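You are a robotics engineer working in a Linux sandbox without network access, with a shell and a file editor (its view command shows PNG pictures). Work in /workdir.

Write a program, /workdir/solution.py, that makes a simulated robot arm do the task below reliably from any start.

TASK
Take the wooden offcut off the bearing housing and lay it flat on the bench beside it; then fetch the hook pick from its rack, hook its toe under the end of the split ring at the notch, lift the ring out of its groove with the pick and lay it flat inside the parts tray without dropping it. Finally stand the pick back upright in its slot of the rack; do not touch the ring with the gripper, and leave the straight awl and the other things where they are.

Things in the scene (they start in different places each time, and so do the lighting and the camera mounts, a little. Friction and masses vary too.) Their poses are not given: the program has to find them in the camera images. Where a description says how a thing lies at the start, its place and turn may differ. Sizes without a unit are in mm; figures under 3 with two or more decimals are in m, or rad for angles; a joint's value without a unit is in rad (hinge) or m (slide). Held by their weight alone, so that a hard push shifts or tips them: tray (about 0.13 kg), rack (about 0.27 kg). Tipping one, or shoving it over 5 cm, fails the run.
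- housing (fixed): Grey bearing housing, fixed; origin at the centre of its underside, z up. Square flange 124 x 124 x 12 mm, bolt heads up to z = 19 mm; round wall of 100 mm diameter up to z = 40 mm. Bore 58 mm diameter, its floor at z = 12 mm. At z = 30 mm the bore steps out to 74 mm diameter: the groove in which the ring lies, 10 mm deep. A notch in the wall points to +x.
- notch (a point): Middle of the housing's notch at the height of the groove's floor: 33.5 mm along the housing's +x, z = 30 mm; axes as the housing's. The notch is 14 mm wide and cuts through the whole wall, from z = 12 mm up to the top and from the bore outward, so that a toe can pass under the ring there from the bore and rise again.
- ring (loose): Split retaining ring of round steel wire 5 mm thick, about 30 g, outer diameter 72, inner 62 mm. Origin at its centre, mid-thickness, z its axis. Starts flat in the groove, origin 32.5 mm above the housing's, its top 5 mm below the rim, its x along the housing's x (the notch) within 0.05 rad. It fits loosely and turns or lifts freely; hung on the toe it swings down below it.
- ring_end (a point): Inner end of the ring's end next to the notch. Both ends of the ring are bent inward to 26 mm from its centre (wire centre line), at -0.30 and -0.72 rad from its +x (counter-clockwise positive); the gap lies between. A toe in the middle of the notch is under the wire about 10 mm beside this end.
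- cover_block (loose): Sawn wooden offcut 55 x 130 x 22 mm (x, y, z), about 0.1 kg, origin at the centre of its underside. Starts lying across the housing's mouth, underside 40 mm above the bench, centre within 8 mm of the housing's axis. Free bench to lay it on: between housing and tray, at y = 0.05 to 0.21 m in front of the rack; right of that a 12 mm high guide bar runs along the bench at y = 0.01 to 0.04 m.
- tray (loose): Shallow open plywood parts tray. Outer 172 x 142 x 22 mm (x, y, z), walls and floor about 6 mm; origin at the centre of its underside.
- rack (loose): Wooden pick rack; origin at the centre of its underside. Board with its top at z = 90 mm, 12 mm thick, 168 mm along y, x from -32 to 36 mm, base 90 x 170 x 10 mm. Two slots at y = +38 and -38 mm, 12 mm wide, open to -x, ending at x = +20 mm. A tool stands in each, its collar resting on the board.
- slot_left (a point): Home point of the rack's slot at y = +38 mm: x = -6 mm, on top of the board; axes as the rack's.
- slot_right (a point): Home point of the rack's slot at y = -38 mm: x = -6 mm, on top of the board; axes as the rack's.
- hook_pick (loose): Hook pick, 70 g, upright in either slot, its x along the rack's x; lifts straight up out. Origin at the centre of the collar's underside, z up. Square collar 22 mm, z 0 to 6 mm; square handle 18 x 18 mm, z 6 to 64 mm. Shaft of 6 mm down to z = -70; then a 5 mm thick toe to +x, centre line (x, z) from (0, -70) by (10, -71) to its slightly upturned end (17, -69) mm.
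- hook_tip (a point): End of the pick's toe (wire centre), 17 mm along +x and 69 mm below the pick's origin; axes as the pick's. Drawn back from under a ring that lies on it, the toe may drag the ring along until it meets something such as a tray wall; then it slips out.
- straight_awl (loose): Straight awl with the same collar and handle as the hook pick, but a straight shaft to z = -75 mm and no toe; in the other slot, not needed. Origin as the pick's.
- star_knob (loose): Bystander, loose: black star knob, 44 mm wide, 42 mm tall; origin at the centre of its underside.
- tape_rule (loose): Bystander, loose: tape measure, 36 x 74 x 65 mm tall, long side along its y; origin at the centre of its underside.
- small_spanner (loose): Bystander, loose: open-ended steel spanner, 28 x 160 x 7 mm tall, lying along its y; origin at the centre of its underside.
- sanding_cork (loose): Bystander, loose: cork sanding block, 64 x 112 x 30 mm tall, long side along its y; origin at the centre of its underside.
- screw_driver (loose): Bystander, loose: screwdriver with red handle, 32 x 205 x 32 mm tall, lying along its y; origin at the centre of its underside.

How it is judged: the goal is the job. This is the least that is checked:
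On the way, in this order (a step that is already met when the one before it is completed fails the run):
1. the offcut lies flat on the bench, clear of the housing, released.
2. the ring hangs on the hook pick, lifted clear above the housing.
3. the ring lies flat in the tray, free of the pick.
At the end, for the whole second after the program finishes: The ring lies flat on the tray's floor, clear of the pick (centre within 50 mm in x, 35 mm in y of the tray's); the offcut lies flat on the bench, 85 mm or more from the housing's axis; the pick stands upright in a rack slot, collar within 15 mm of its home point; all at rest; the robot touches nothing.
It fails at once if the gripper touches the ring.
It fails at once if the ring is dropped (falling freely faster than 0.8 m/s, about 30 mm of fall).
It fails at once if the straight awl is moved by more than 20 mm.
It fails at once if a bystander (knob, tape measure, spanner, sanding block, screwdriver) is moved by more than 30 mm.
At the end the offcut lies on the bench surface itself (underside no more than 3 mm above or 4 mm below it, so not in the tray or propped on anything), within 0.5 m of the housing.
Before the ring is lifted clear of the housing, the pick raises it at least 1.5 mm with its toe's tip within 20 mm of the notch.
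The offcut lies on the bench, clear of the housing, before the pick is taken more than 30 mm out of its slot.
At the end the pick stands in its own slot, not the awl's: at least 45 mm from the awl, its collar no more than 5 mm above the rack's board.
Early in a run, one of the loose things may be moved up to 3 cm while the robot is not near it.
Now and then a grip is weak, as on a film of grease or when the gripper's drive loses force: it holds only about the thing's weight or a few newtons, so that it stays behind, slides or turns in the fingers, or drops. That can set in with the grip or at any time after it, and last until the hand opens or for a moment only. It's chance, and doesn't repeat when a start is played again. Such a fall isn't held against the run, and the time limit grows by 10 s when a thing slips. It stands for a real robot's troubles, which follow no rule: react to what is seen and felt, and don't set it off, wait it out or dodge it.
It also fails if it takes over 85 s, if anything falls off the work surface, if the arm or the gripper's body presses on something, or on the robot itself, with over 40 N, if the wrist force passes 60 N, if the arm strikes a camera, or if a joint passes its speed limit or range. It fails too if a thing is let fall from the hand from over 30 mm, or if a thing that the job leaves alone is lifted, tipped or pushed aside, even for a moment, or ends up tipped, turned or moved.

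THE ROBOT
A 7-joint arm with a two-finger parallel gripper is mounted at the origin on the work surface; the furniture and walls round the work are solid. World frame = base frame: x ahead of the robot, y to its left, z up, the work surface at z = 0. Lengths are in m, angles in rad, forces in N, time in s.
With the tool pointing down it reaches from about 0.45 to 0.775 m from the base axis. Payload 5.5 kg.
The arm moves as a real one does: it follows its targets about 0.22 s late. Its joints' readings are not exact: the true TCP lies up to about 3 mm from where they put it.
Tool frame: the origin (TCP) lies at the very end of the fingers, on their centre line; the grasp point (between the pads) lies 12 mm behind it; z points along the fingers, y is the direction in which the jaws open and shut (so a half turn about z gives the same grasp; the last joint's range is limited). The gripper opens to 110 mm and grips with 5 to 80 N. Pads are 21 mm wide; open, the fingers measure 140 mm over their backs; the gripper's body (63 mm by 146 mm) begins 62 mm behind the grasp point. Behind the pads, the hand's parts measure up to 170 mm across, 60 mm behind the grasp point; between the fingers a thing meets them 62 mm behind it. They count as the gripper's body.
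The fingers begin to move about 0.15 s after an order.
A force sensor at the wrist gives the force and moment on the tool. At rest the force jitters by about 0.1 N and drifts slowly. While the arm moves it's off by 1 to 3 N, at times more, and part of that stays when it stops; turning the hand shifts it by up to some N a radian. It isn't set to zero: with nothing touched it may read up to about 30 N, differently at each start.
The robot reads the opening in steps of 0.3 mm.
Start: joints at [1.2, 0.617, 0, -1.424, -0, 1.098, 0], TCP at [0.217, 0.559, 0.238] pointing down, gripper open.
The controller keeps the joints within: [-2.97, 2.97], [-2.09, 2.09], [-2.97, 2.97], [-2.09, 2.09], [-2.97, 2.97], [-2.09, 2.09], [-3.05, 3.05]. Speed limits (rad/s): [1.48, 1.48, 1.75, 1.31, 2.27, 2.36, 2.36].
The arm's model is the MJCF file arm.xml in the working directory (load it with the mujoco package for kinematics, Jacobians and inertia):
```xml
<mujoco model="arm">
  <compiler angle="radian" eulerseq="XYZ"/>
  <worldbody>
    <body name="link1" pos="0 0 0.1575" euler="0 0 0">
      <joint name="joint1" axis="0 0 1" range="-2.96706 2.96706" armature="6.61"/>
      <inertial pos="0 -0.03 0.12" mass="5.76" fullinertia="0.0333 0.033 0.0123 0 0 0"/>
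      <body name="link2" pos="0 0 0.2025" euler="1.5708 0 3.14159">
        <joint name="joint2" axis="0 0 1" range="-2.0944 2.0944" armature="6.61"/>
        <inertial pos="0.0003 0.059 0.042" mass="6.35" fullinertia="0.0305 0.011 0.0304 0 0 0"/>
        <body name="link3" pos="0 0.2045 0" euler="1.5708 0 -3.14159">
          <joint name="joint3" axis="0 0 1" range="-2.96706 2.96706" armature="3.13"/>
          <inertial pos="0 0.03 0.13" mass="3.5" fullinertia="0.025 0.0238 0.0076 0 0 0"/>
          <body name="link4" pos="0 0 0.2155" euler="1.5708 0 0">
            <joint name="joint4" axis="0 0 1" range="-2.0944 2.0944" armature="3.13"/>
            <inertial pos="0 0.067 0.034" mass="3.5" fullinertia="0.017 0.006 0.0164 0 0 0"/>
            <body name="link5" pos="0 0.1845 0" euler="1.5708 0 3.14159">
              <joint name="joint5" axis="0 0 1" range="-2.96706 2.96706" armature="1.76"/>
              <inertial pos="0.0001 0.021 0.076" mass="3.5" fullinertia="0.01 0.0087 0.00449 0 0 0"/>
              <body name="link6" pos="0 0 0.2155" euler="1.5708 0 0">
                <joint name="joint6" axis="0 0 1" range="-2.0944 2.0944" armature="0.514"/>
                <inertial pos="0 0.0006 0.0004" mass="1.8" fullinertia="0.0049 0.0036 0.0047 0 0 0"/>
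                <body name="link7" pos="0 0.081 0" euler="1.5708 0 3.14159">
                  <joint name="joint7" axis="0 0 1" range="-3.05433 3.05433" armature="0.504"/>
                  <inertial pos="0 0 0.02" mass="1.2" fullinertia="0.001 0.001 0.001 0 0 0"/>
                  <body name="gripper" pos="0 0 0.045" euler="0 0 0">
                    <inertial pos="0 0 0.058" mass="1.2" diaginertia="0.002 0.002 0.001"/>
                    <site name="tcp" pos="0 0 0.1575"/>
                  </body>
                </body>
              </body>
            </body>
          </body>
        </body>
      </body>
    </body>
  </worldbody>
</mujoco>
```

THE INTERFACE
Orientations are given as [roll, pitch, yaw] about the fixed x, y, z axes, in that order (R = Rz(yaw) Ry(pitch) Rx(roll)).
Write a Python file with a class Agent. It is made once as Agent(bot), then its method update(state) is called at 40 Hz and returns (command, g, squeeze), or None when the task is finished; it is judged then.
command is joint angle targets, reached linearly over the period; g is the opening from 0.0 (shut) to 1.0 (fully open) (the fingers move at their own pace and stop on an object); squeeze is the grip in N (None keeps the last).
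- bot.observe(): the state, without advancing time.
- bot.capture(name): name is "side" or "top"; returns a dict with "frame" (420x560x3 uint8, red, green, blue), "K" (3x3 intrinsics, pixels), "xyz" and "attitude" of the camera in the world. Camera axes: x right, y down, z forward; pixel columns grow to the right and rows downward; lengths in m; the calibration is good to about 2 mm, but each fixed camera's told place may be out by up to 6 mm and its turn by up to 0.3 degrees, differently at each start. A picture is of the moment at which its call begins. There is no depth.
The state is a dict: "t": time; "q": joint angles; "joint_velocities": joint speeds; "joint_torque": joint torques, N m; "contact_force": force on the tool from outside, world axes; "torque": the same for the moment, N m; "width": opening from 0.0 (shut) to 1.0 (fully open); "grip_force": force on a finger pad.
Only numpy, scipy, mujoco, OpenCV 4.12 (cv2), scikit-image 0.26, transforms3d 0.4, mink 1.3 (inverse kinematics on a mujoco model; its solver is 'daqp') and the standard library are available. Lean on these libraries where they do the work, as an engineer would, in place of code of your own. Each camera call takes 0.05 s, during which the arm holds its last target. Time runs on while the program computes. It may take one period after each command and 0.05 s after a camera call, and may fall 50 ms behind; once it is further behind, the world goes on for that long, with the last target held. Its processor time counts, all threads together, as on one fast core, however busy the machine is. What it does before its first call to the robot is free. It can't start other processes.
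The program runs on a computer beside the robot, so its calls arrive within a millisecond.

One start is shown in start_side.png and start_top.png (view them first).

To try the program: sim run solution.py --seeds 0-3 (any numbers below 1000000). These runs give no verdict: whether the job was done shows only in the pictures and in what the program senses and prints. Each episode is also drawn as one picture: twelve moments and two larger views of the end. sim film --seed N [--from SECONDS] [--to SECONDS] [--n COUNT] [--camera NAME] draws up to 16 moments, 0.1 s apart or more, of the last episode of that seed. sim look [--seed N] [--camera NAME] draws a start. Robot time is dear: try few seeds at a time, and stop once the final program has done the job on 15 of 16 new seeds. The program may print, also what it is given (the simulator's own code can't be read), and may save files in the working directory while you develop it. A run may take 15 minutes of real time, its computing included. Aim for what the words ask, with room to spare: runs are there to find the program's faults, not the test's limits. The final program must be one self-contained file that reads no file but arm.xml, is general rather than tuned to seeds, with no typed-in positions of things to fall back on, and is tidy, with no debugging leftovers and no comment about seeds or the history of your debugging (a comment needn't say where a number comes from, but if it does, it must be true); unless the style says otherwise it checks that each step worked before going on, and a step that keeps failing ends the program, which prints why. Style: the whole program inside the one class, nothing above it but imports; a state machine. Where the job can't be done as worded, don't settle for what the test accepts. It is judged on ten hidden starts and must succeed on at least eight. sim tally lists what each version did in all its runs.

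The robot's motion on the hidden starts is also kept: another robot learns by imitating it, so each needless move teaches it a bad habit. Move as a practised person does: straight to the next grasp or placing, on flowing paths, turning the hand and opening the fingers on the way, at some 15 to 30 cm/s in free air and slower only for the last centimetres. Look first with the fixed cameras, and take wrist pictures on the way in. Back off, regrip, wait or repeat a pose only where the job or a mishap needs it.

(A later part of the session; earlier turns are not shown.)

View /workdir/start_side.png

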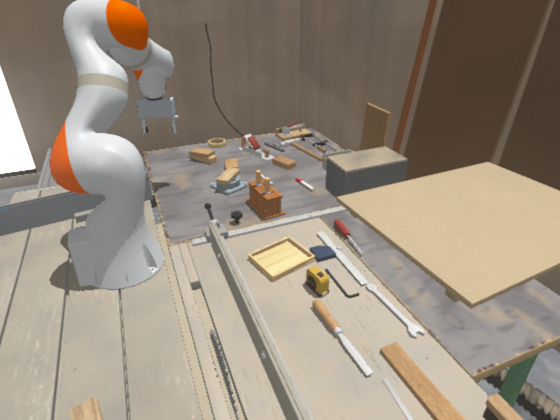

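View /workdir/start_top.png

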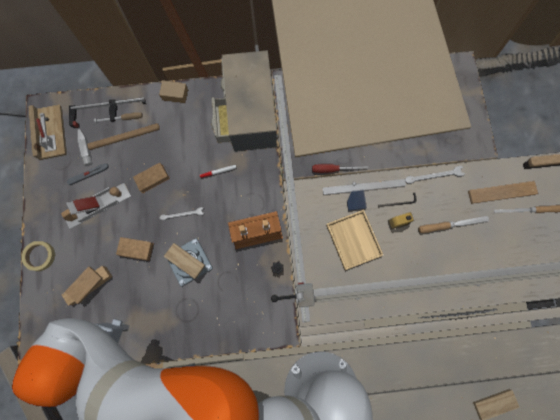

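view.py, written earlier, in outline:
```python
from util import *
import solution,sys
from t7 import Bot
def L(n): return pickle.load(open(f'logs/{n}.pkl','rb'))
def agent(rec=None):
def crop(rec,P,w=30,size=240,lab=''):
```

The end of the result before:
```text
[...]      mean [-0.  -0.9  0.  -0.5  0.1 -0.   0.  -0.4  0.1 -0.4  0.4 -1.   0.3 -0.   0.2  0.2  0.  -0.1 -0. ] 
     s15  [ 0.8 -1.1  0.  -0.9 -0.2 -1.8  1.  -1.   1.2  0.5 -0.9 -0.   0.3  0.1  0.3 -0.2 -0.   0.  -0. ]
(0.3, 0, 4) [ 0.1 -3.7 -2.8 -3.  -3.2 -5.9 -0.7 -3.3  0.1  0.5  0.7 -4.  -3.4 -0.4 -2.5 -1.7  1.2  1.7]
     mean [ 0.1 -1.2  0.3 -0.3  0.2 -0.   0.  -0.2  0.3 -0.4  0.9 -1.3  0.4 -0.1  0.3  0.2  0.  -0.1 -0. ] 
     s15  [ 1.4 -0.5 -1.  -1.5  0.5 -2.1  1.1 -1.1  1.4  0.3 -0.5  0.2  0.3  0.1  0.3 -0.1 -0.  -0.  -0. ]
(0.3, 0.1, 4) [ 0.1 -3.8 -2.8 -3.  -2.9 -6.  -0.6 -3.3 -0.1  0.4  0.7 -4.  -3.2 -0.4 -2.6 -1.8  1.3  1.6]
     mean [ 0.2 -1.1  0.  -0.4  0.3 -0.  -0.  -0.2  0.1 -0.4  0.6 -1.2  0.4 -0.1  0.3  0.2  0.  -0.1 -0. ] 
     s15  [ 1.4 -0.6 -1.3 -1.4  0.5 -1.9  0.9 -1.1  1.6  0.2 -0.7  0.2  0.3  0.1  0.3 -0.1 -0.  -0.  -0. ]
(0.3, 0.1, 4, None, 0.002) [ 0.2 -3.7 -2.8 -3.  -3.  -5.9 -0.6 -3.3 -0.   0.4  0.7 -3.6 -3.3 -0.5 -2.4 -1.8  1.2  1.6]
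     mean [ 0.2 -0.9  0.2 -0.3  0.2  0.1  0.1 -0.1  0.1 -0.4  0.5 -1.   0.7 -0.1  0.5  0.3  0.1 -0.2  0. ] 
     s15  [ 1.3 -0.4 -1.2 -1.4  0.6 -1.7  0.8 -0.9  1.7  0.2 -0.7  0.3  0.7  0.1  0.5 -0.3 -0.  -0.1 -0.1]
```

```bash
cd /workdir && python -c "
from view import *
forces('62661','c.png',14,60)
forces('53337','b.png',16,24)
"; python view.py 32585 40179 50555 12914 53337 62661 88669
```

View /workdir/c.png

View /workdir/a.png

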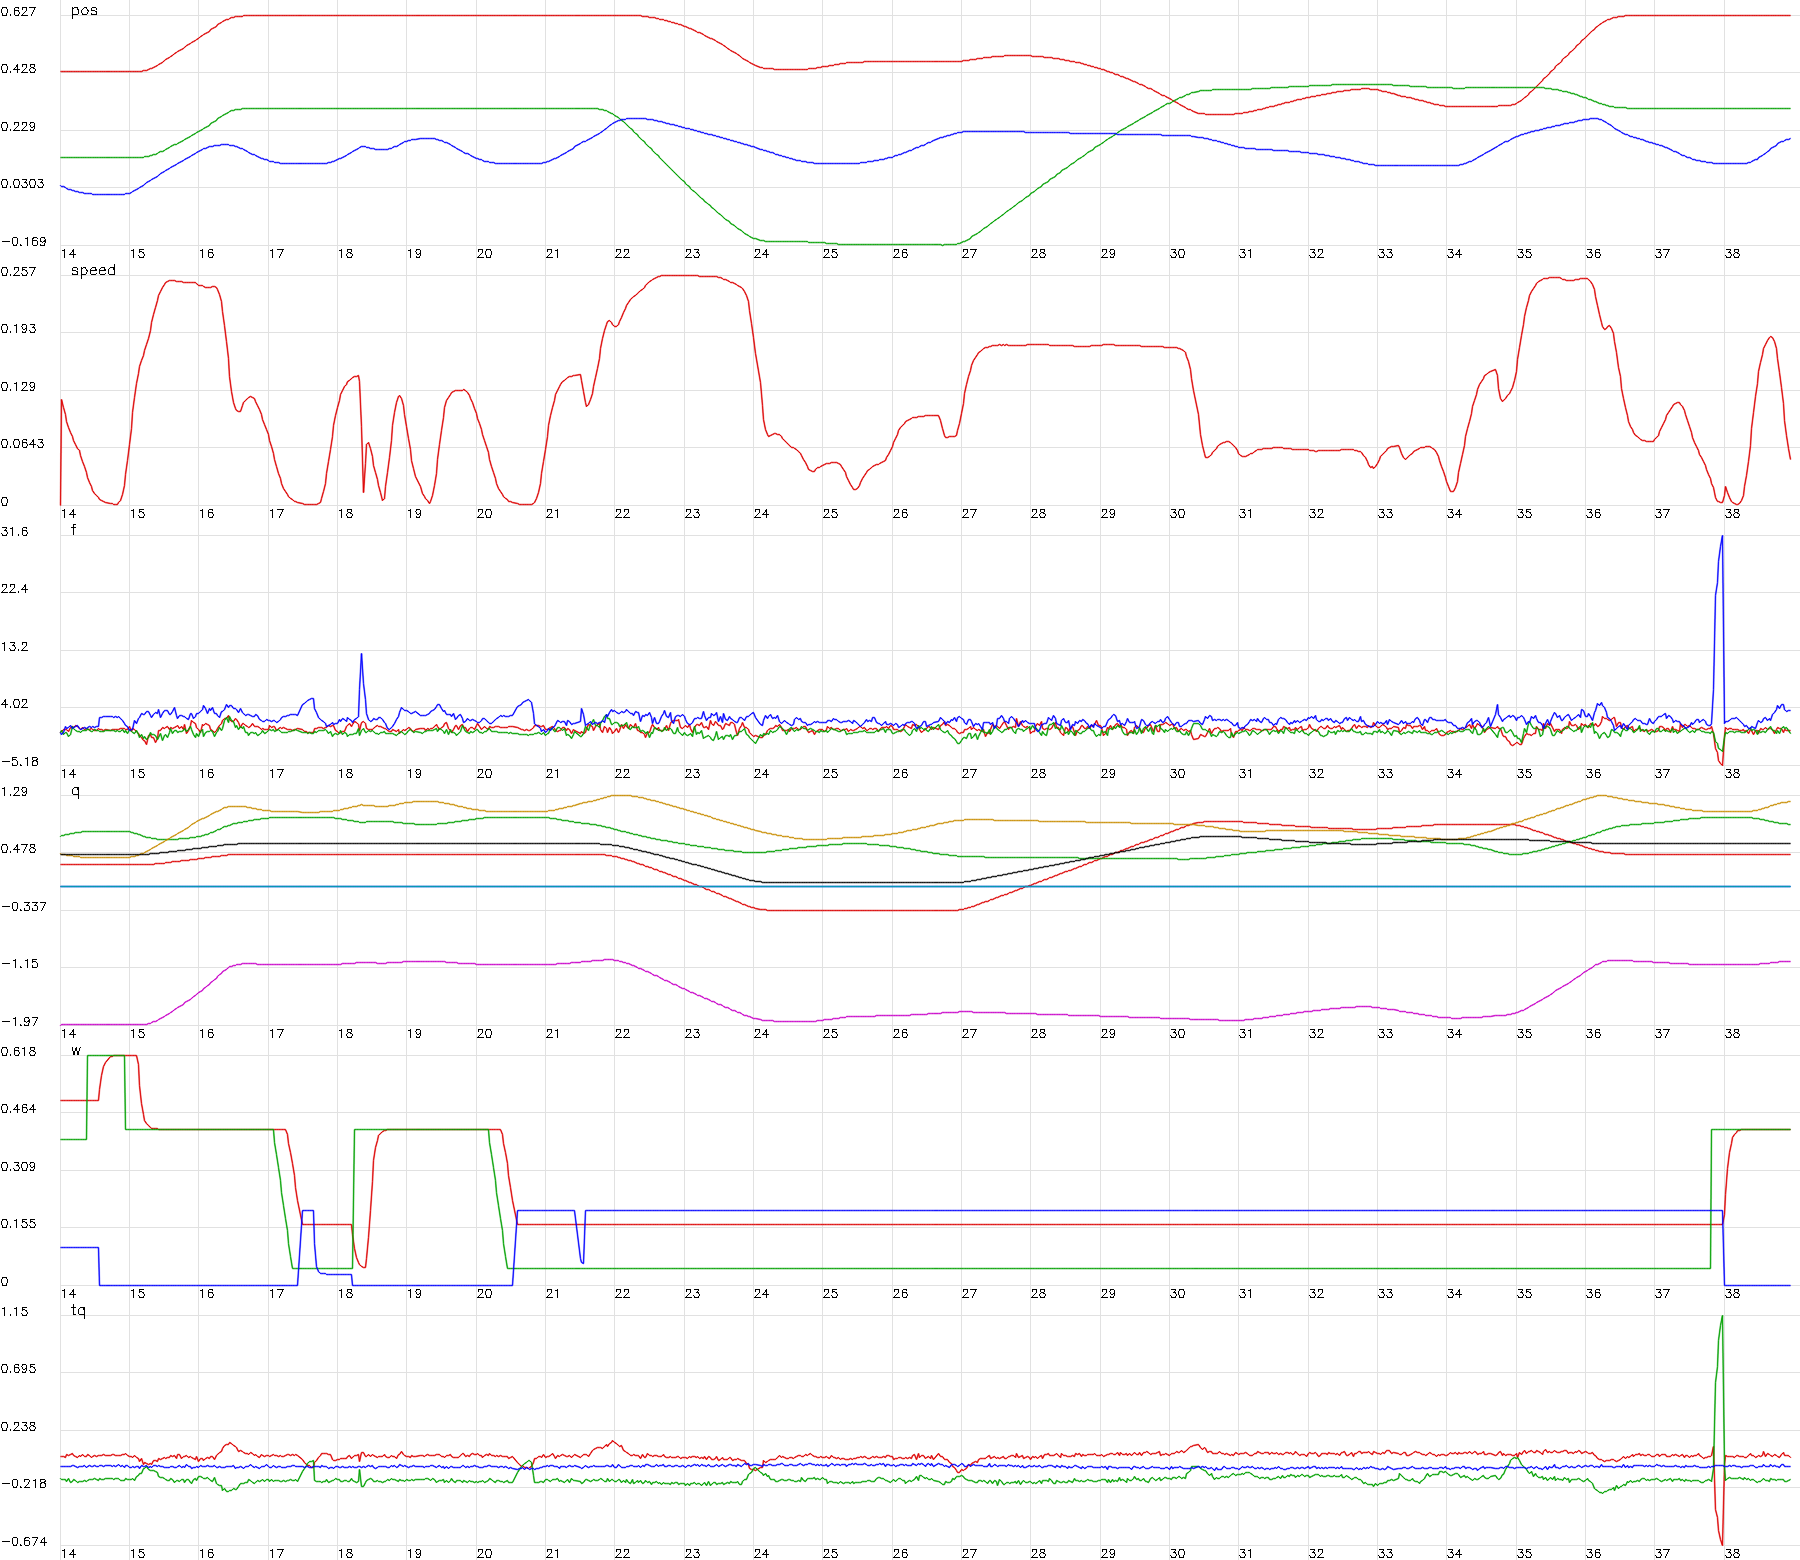

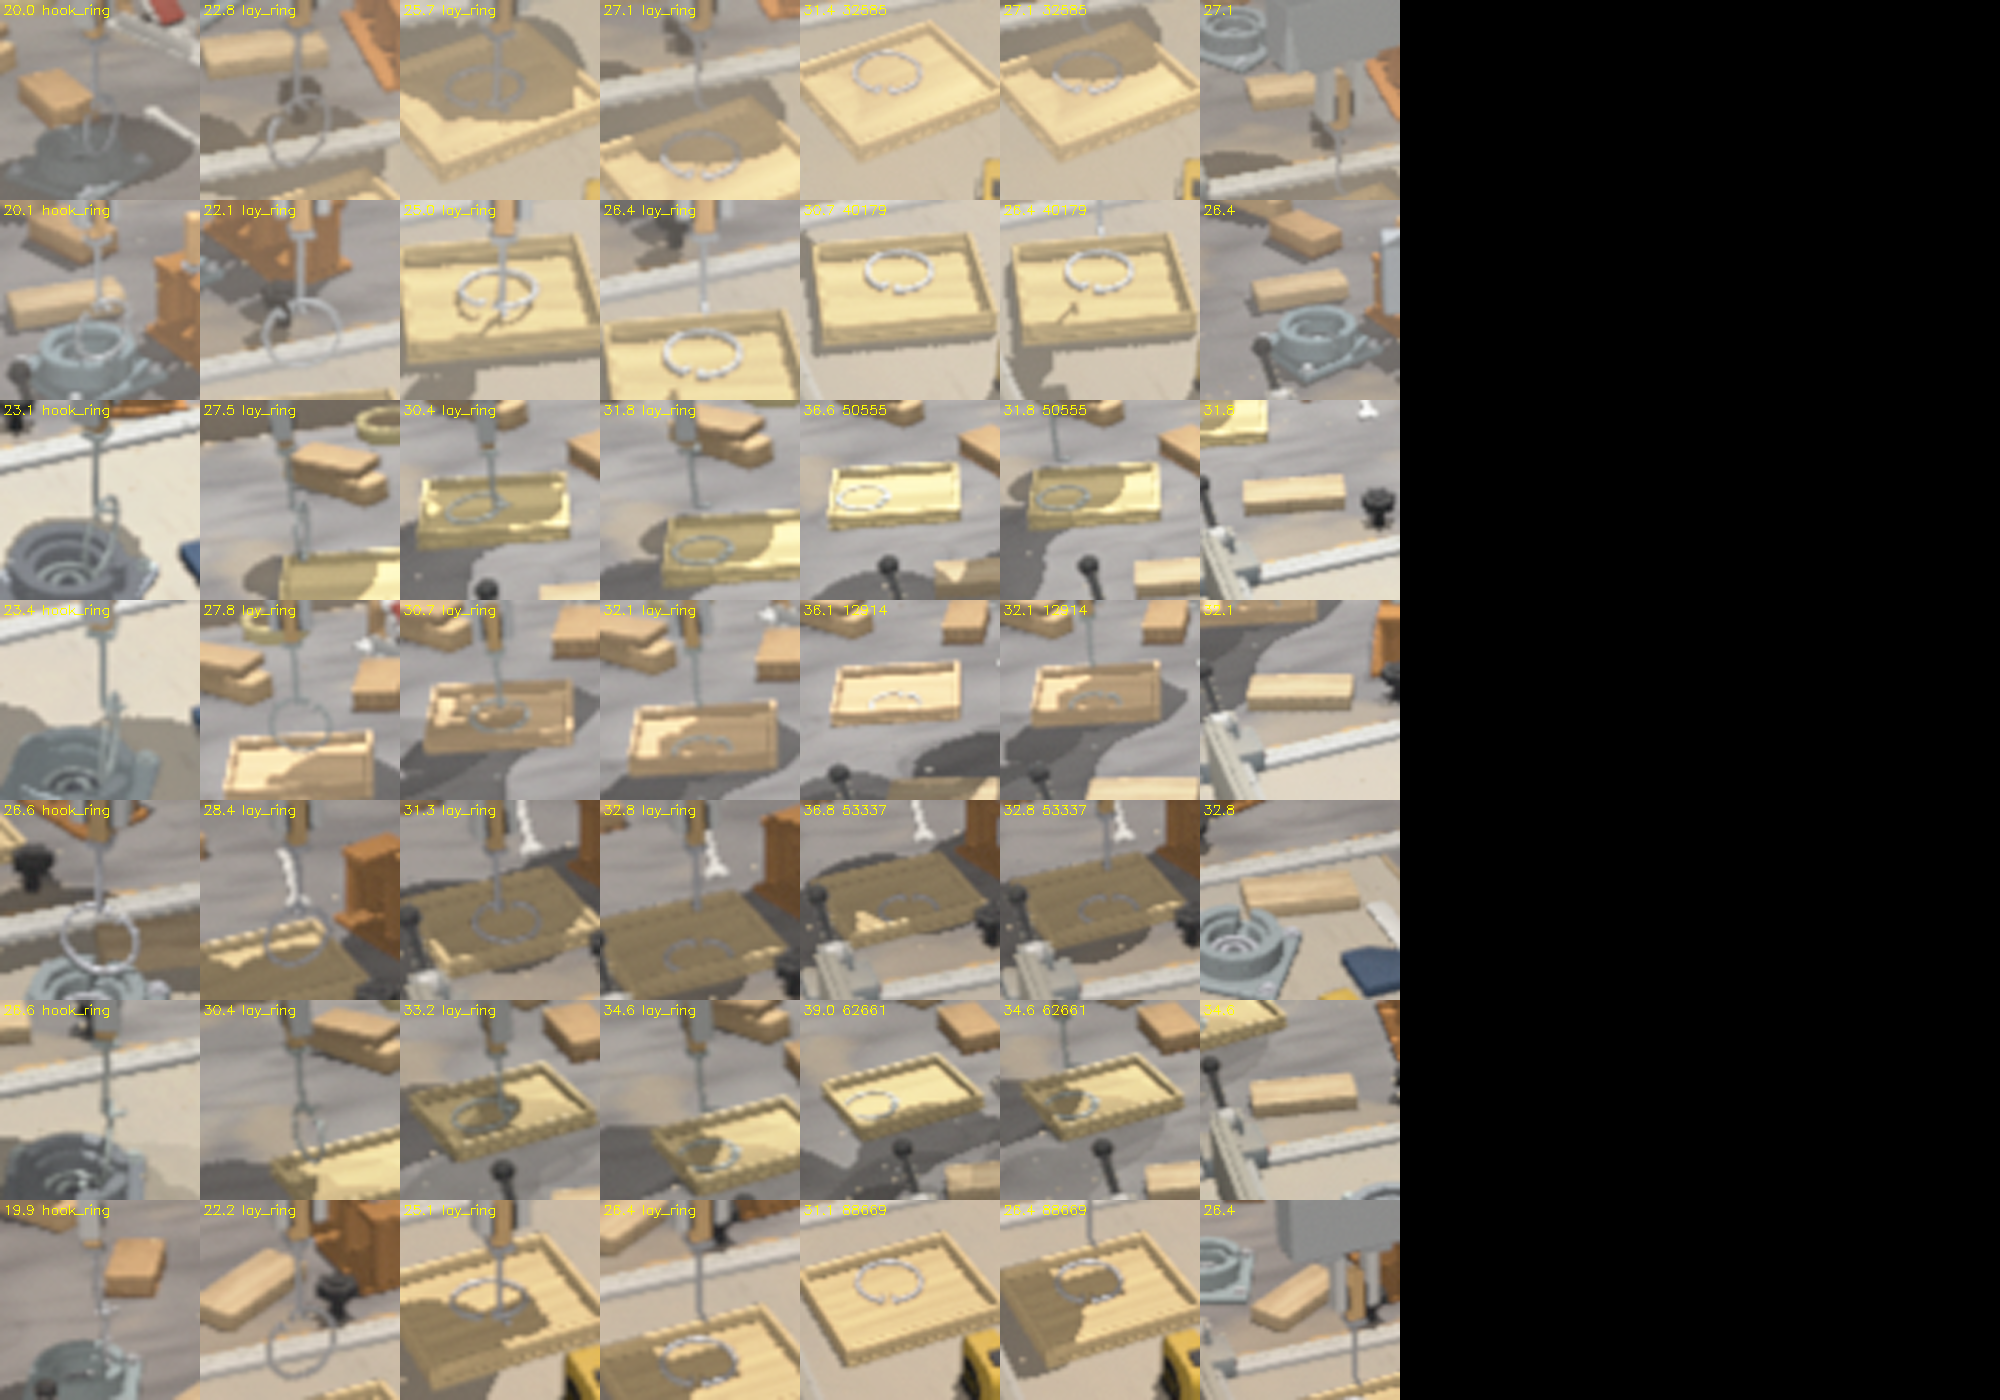

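```bash
cd /workdir && cat > t22.py <<'E'
from view import *
import glob
np.set_printoptions(precision=2,suppress=True,linewidth=220)
def scores(a,side,bg):
    toe = a.place_of("held", kin=side["kin"]) @ a.frame(a.HEEL + (.007, 0, .004))
    shifts = np.array([a.frame(shift) for shift in a.lattice((-.002, .002), [0], (-.002, .002))])
    swings = np.array([a.frame(turn=turn) for turn in a.lattice(np.linspace(-.16, .16, 5), np.linspace(-.24, .24, 7), [0])])
    twists = np.array([a.frame(turn=(0, 0, turn)) for turn in np.linspace(-.6, .6, 7)])
    poses = (toe @ shifts[:, None, None] @ swings[:, None] @ twists @ a.frame((0, 0, -a.RING_RADIUS), (0, np.pi / 2, 0))).reshape(-1,4,4)
    P,_,s=a.wire_lines(side,poses);b=a.wire_lines(bg,poses)[2]
    d=a.wire_lines({**side,'warmth':side['warmth']-bg['warmth'],'light':side['light']-bg['light']},poses)[2]
    m=P[...,2]<toe[2,3]-.012
    f=lambda q:((q*m).sum(1)/m.sum(1)).max()
    return [s.mean(1).max(),f(s),f(s-b),f(d),f(np.minimum(s,d))]
Pn=[];Ng=[]
for f in sorted(glob.glob('logs/*.pkl')):
    log,shots,x,slot=pickle.load(open(f,'rb'))
    S=[r for r in shots if r[0]=='side'];H=[r for r in S if r[5]=='hook_ring'];Ly=[r for r in S if r[5]=='lay_ring']
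    if not Ly: continue
    a=agent(H[0]);V=lambda r:a.make_view(*r[:3]);bg=V([r for r in S if r[5]=='grasp_pick'][-1])
    p=scores(a,V(H[1]),bg);Pn.append(p)
    fake=V(H[0]);fake['kin']=V(H[1])['kin']
    n=[scores(a,V(H[0]),bg),scores(a,V(Ly[-1]),bg)]
    for r in S[1:3]+S[7:8]:
        fake=V(r);fake['kin']=V(H[1])['kin'];n.append(scores(a,fake,bg))
    Ng+=n;print(f,np.array(p),'|',*np.array(n[:2]),np.max(n[2:],0))
print(np.min(Pn,0),np.max(Ng,0))
E
python t22.py
```

```text
logs/12914.pkl [0.53 0.64 0.27 0.76 0.43] | [0.55 0.65 0.18 0.61 0.52] [0.35 0.4  0.29 0.35 0.31] [0.43 0.57 0.37 0.64 0.42]
logs/32585.pkl [0.55 0.65 0.52 0.76 0.58] | [0.29 0.27 0.08 0.5  0.23] [0.41 0.54 0.5  0.59 0.54] [0.37 0.43 0.33 0.46 0.2 ]
logs/40179.pkl [0.56 0.58 0.38 0.79 0.51] | [0.52 0.61 0.14 0.26 0.21] [0.48 0.61 0.55 0.59 0.57] [0.44 0.55 0.31 0.65 0.36]
logs/50555.pkl [0.74 0.83 0.58 0.83 0.68] | [0.47 0.59 0.23 0.44 0.42] [0.43 0.48 0.43 0.48 0.41] [0.58 0.7  0.39 0.69 0.54]
logs/53337.pkl [0.75 0.89 0.73 0.97 0.89] | [0.44 0.55 0.17 0.19 0.14] [0.22 0.28 0.24 0.29 0.27] [0.37 0.4  0.19 0.42 0.2 ]
logs/62661.pkl [0.63 0.65 0.47 0.74 0.52] | [0.62 0.71 0.33 0.41 0.38] [0.51 0.59 0.48 0.51 0.49] [0.57 0.54 0.44 0.74 0.5 ]
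logs/88669.pkl [0.58 0.59 0.5  0.67 0.45] | [0.54 0.64 0.37 0.41 0.34] [0.47 0.53 0.4  0.47 0.45] [0.61 0.64 0.58 0.79 0.58]
[0.53 0.58 0.27 0.67 0.43] [0.62 0.71 0.58 0.79 0.58]
```

```bash
cd /workdir && cat > t23.py <<'E'
from view import *
import glob
np.set_printoptions(precision=2,suppress=True,linewidth=220)
def scores(a,side,bg,kin,ghosts):
    toe = a.place_of("held", kin=kin) @ a.frame(a.HEEL + (.007, 0, .004))
    shifts = np.array([a.frame(shift) for shift in a.lattice((-.002, .002), [0], (-.002, .002))])
    swings = np.array([a.frame(turn=turn) for turn in a.lattice(np.linspace(-.16, .16, 5), np.linspace(-.24, .24, 7), [0])])
    twists = np.array([a.frame(turn=(0, 0, turn)) for turn in np.linspace(-.6, .6, 7)])
    poses = (toe @ shifts[:, None, None] @ swings[:, None] @ twists @ a.frame((0, 0, -a.RING_RADIUS), (0, np.pi / 2, 0))).reshape(-1,4,4)
    D={**side,'warmth':side['warmth']-bg['warmth'],'light':side['light']-bg['light']}
    P,_,d=a.wire_lines(D,poses)
    mask=a.cover(side,[a.corners((-.003,.003,-.003,.003,-.073,0),a.place_of('held',kin=k)) for k in ghosts])
    m=a.sample(mask,a.project(side,P))==0
    c=a.project(side,toe[:3,3]-[0,0,.03])
    im=np.clip(128+400*np.dstack([D['light']]*3),0,255).astype('u1');im[mask>0,0]=255
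    R.append(cv2.resize(cv2.getRectSubPix(im,(45,45),(float(c[0]),float(c[1]))),(225,225),interpolation=0))
    return ((d*m).sum(1)/(m.sum(1)+4)).max()
R=[]
for f in sorted(glob.glob('logs/*.pkl')+glob.glob('logs_old/*.pkl')):
    log,shots,x,slot=pickle.load(open(f,'rb'))
    S=[r for r in shots if r[0]=='side'];H=[r for r in S if r[5]=='hook_ring'];Ly=[r for r in S if r[5]=='lay_ring']
    if not Ly or len(H)<2: continue
    a=agent(H[0]);V=lambda r:a.make_view(*r[:3]);bg=V([r for r in S if r[5]=='grasp_pick'][-1]);h0,h1=V(H[0]),V(H[1])
    g=[h0['kin'],h1['kin']]
    print(f,np.array([scores(a,h1,h0,h1['kin'],g),scores(a,h1,bg,h1['kin'],g[1:]),scores(a,h0,bg,h1['kin'],g),scores(a,V(Ly[0]),bg,h1['kin'],g)]))
save('a.png',grid(R,8))
E
python t23.py
```

View /workdir/a.png

```text
logs/12914.pkl [0.62 0.65 0.43 0.37]
logs/32585.pkl [0.55 0.61 0.31 0.25]
logs/40179.pkl [0.71 0.69 0.05 0.26]
logs/50555.pkl [0.67 0.63 0.31 0.41]
logs/53337.pkl [0.8  0.76 0.29 0.21]
logs/62661.pkl [0.65 0.59 0.25 0.4 ]
logs/88669.pkl [0.52 0.56 0.1  0.36]
logs_old/12832.pkl [0.52 0.5  0.12 0.28]
logs_old/16140.pkl [0.69 0.71 0.24 0.24]
logs_old/44864.pkl [0.25 0.37 0.37 0.23]
logs_old/73567.pkl [0.33 0.32 0.06 0.31]
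logs_old/75803.pkl [0.77 0.72 0.22 0.2 ]
logs_old/78785.pkl [0.65 0.66 0.16 0.43]
logs_old/79329.pkl [0.63 0.66 0.42 0.36]
logs_old/83830.pkl [0.37 0.36 0.05 0.16]
logs_old/84220.pkl [0.49 0.46 0.36 0.32]
logs_old/93721.pkl [0.31 0.38 0.22 0.16]
```

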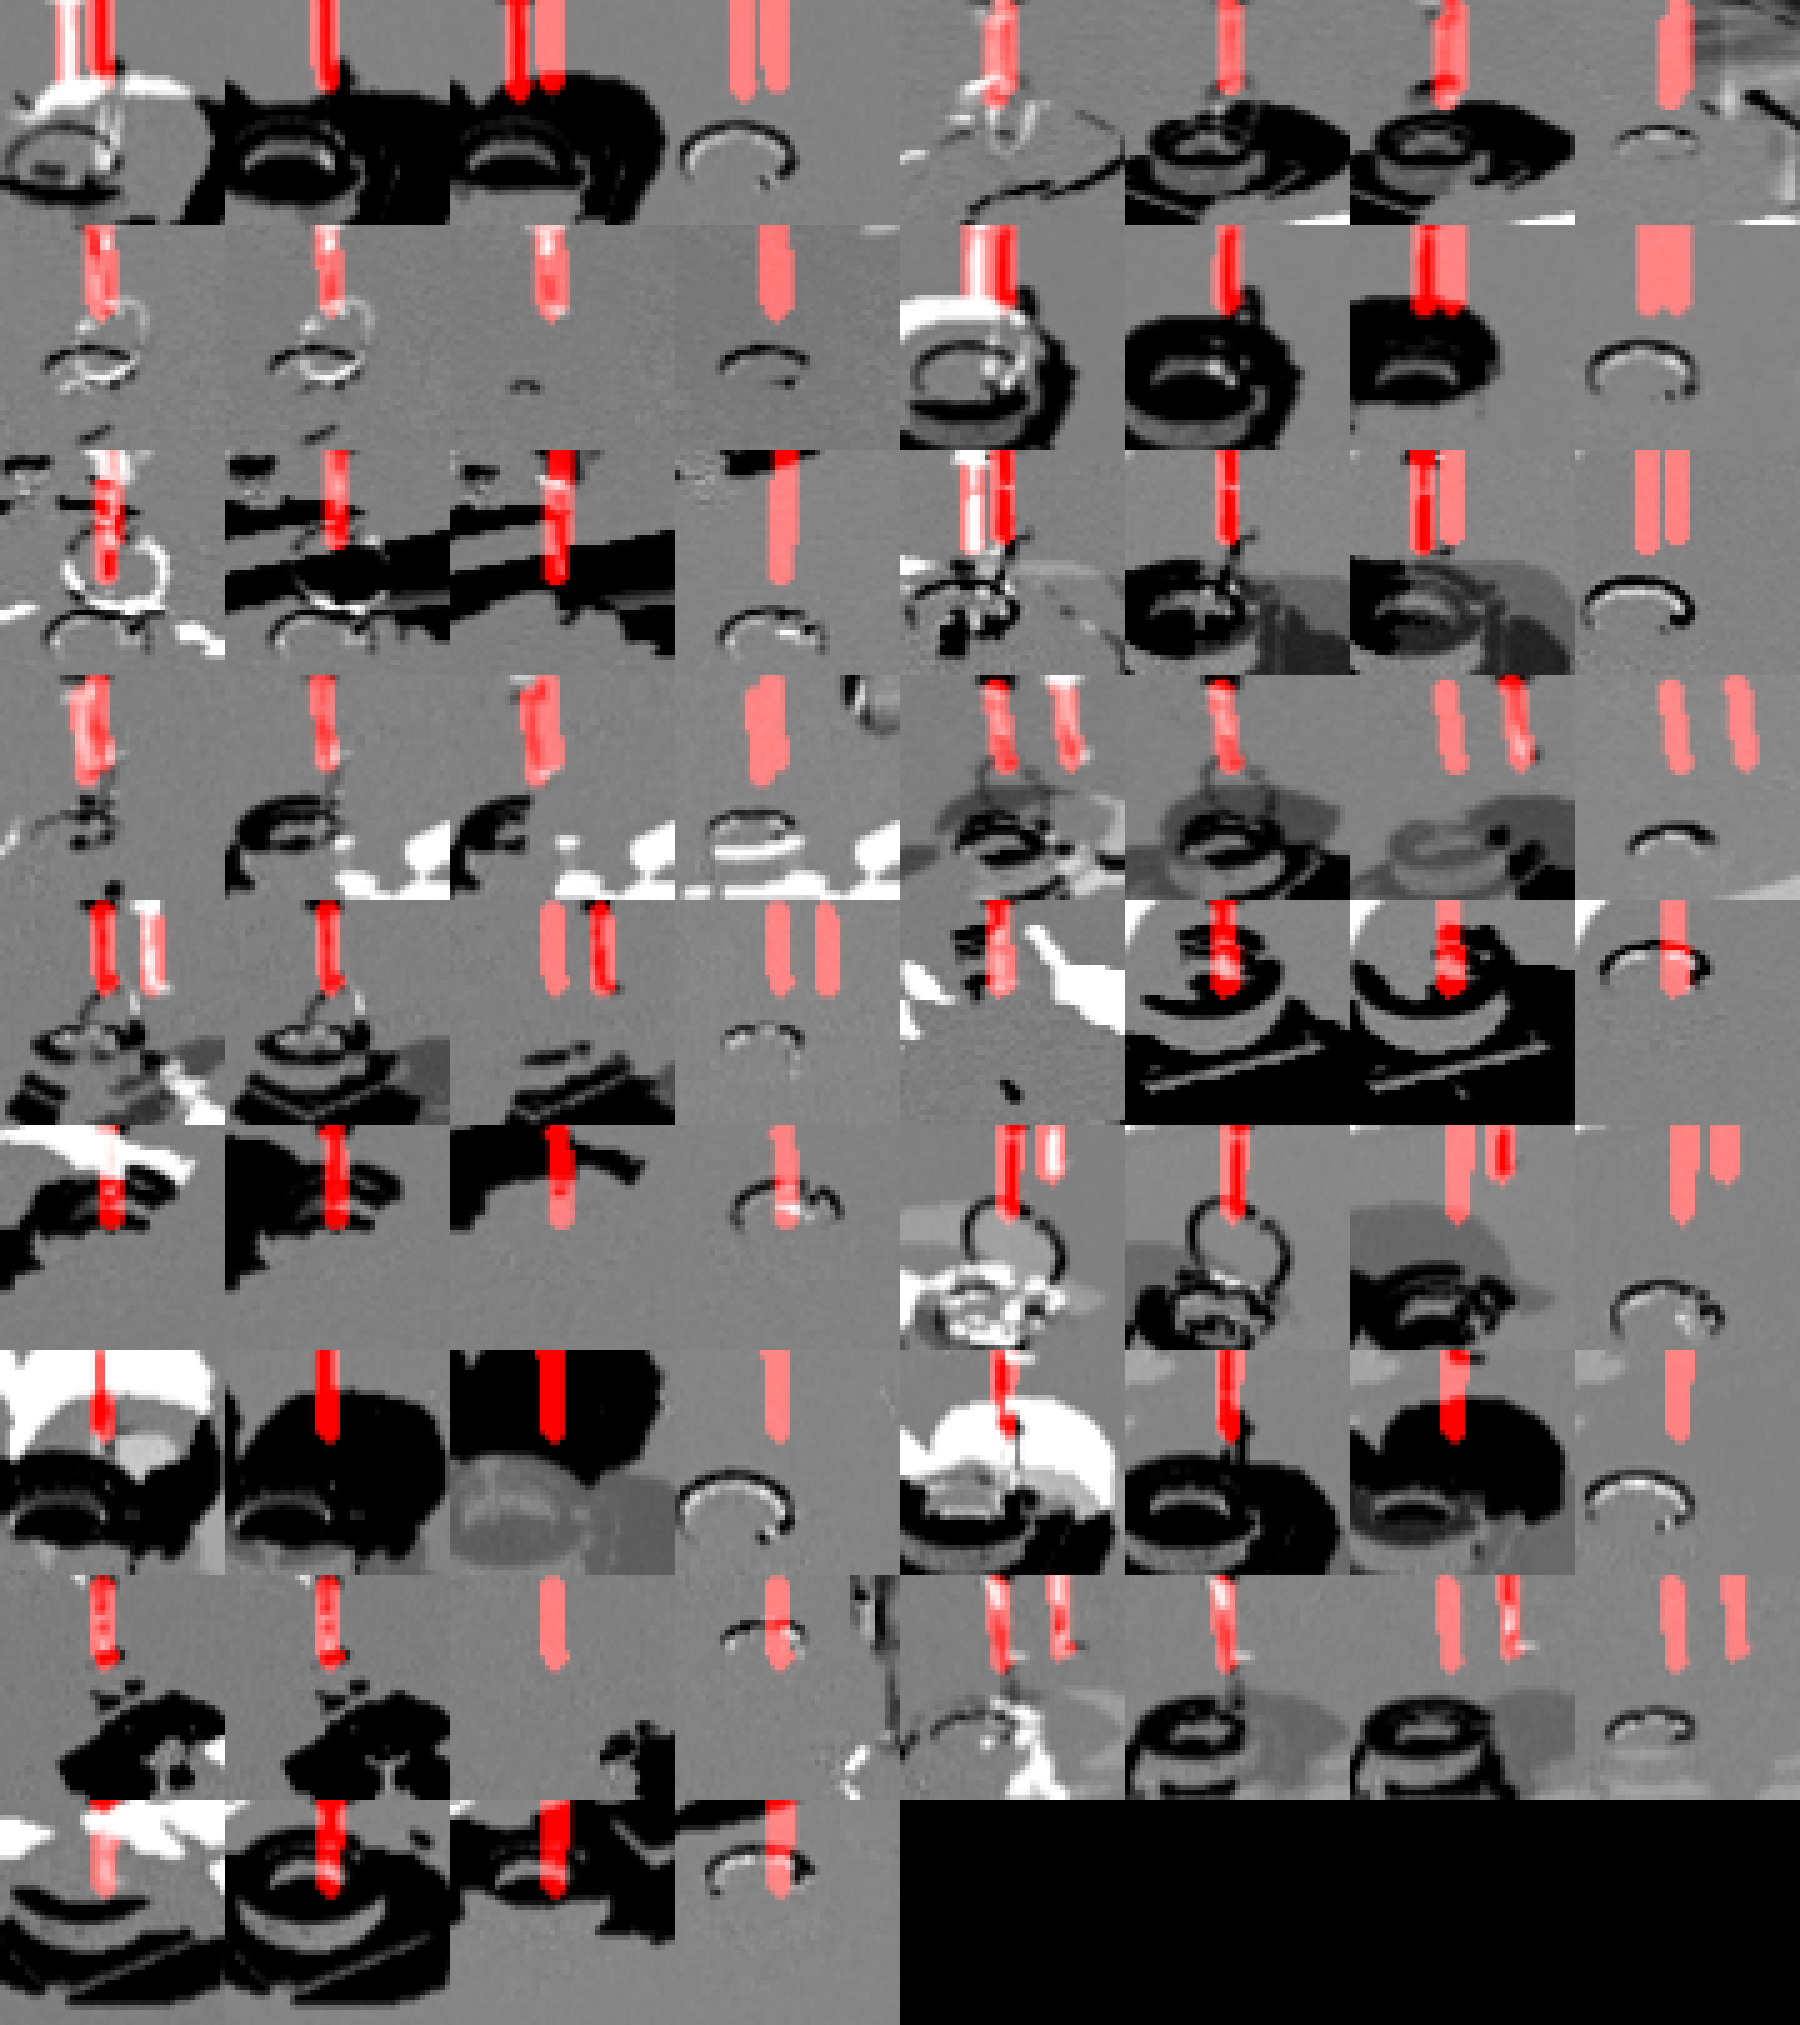

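```bash
cd /workdir && cat > t24.py <<'E'
from view import *
import glob
np.set_printoptions(precision=2,suppress=True,linewidth=220)
def gone(a,after,before):
    H=a.place_of('housing');away=H[:3,3]-after['xyz'];ang=np.arctan2(away[1],away[0])+np.linspace(-1.2,1.2,15)
    px=a.project(after,H[:3,3]+a.circle(a.RING_RADIUS,.0335,ang))
    ch=a.sample(before['light']-after['light'],px[None]+np.array([[0,-2.],[0,-.5],[0,0],[0,.5],[0,2]])[:,None])
    return np.median(ch[1:4].max(0)-(ch[0]+ch[4])/2)
for f in sorted(glob.glob('logs/*.pkl')+glob.glob('logs_old/*.pkl')):
    log,shots,x,slot=pickle.load(open(f,'rb'))
    S=[r for r in shots if r[0]=='side'];H=[r for r in S if r[5]=='hook_ring'];Ly=[r for r in S if r[5]=='lay_ring']
    if not Ly or len(H)<2: continue
    a=agent(H[0]);V=lambda r:a.make_view(*r[:3]);bg=V([r for r in S if r[5]=='grasp_pick'][-1]);h0,h1=V(H[0]),V(H[1])
    lo=V([r for r in S if r[5]=='lay_offcut'][-1]);nu=V([r for r in S if r[5]=='nudge_toe'][-2])
    print(f,np.array([gone(a,V(Ly[0]),b) for b in(bg,h0,nu)]),np.array([gone(a,h1,b) for b in(bg,h0)]),'neg',np.array([gone(a,bg,nu),gone(a,nu,bg),gone(a,h0,bg),gone(a,bg,h0),gone(a,lo,bg)]))
E
python t24.py
```

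```text
logs/12914.pkl [0.41 0.39 0.41] [0.28 0.2 ] neg [0.   0.   0.09 0.01 0.  ]
logs/32585.pkl [0.22 0.17 0.21] [0.14 0.11] neg [0.   0.   0.04 0.02 0.  ]
logs/40179.pkl [0.27 0.27 0.25] [0.28 0.27] neg [-0.    0.01  0.   -0.   -0.  ]
logs/50555.pkl [0.45 0.45 0.45] [0.35 0.27] neg [-0.    0.    0.04  0.02  0.  ]
logs/53337.pkl [0.25 0.24 0.17] [0.25 0.29] neg [-0.    0.01  0.    0.01  0.  ]
logs/62661.pkl [0.53 0.49 0.53] [0.41 0.29] neg [ 0.    0.    0.05 -0.    0.  ]
logs/88669.pkl [0.3  0.33 0.3 ] [0.13 0.13] neg [-0.    0.    0.    0.01  0.  ]
logs_old/12832.pkl [0.43 0.42 0.43] [0.32 0.31] neg [ 0.    0.    0.04 -0.03  0.  ]
logs_old/16140.pkl [0.28 0.29 0.28] [0.22 0.23] neg [ 0.    0.    0.01 -0.    0.  ]
logs_old/44864.pkl [0.36 0.38 0.36] [0.02 0.  ] neg [0.   0.   0.   0.01 0.  ]
logs_old/73567.pkl [0.29 0.3  0.28] [0.09 0.2 ] neg [ 0.    0.   -0.02  0.04  0.01]
logs_old/75803.pkl [0.34 0.32 0.34] [0.2  0.12] neg [-0.    0.    0.04  0.08  0.  ]
logs_old/78785.pkl [0.5  0.48 0.5 ] [0.33 0.32] neg [ 0.    0.    0.02 -0.01  0.01]
logs_old/79329.pkl [0.44 0.47 0.43] [0.26 0.17] neg [0.   0.   0.16 0.07 0.  ]
logs_old/83830.pkl [0.34 0.34 0.35] [ 0. -0.] neg [0.  0.  0.  0.  0.1]
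logs_old/84220.pkl [0.31 0.32 0.3 ] [0.18 0.19] neg [0.   0.   0.01 0.02 0.  ]
logs_old/93721.pkl [0.42 0.41 0.41] [0.16 0.01] neg [ 0.    0.    0.13 -0.01  0.02]
```

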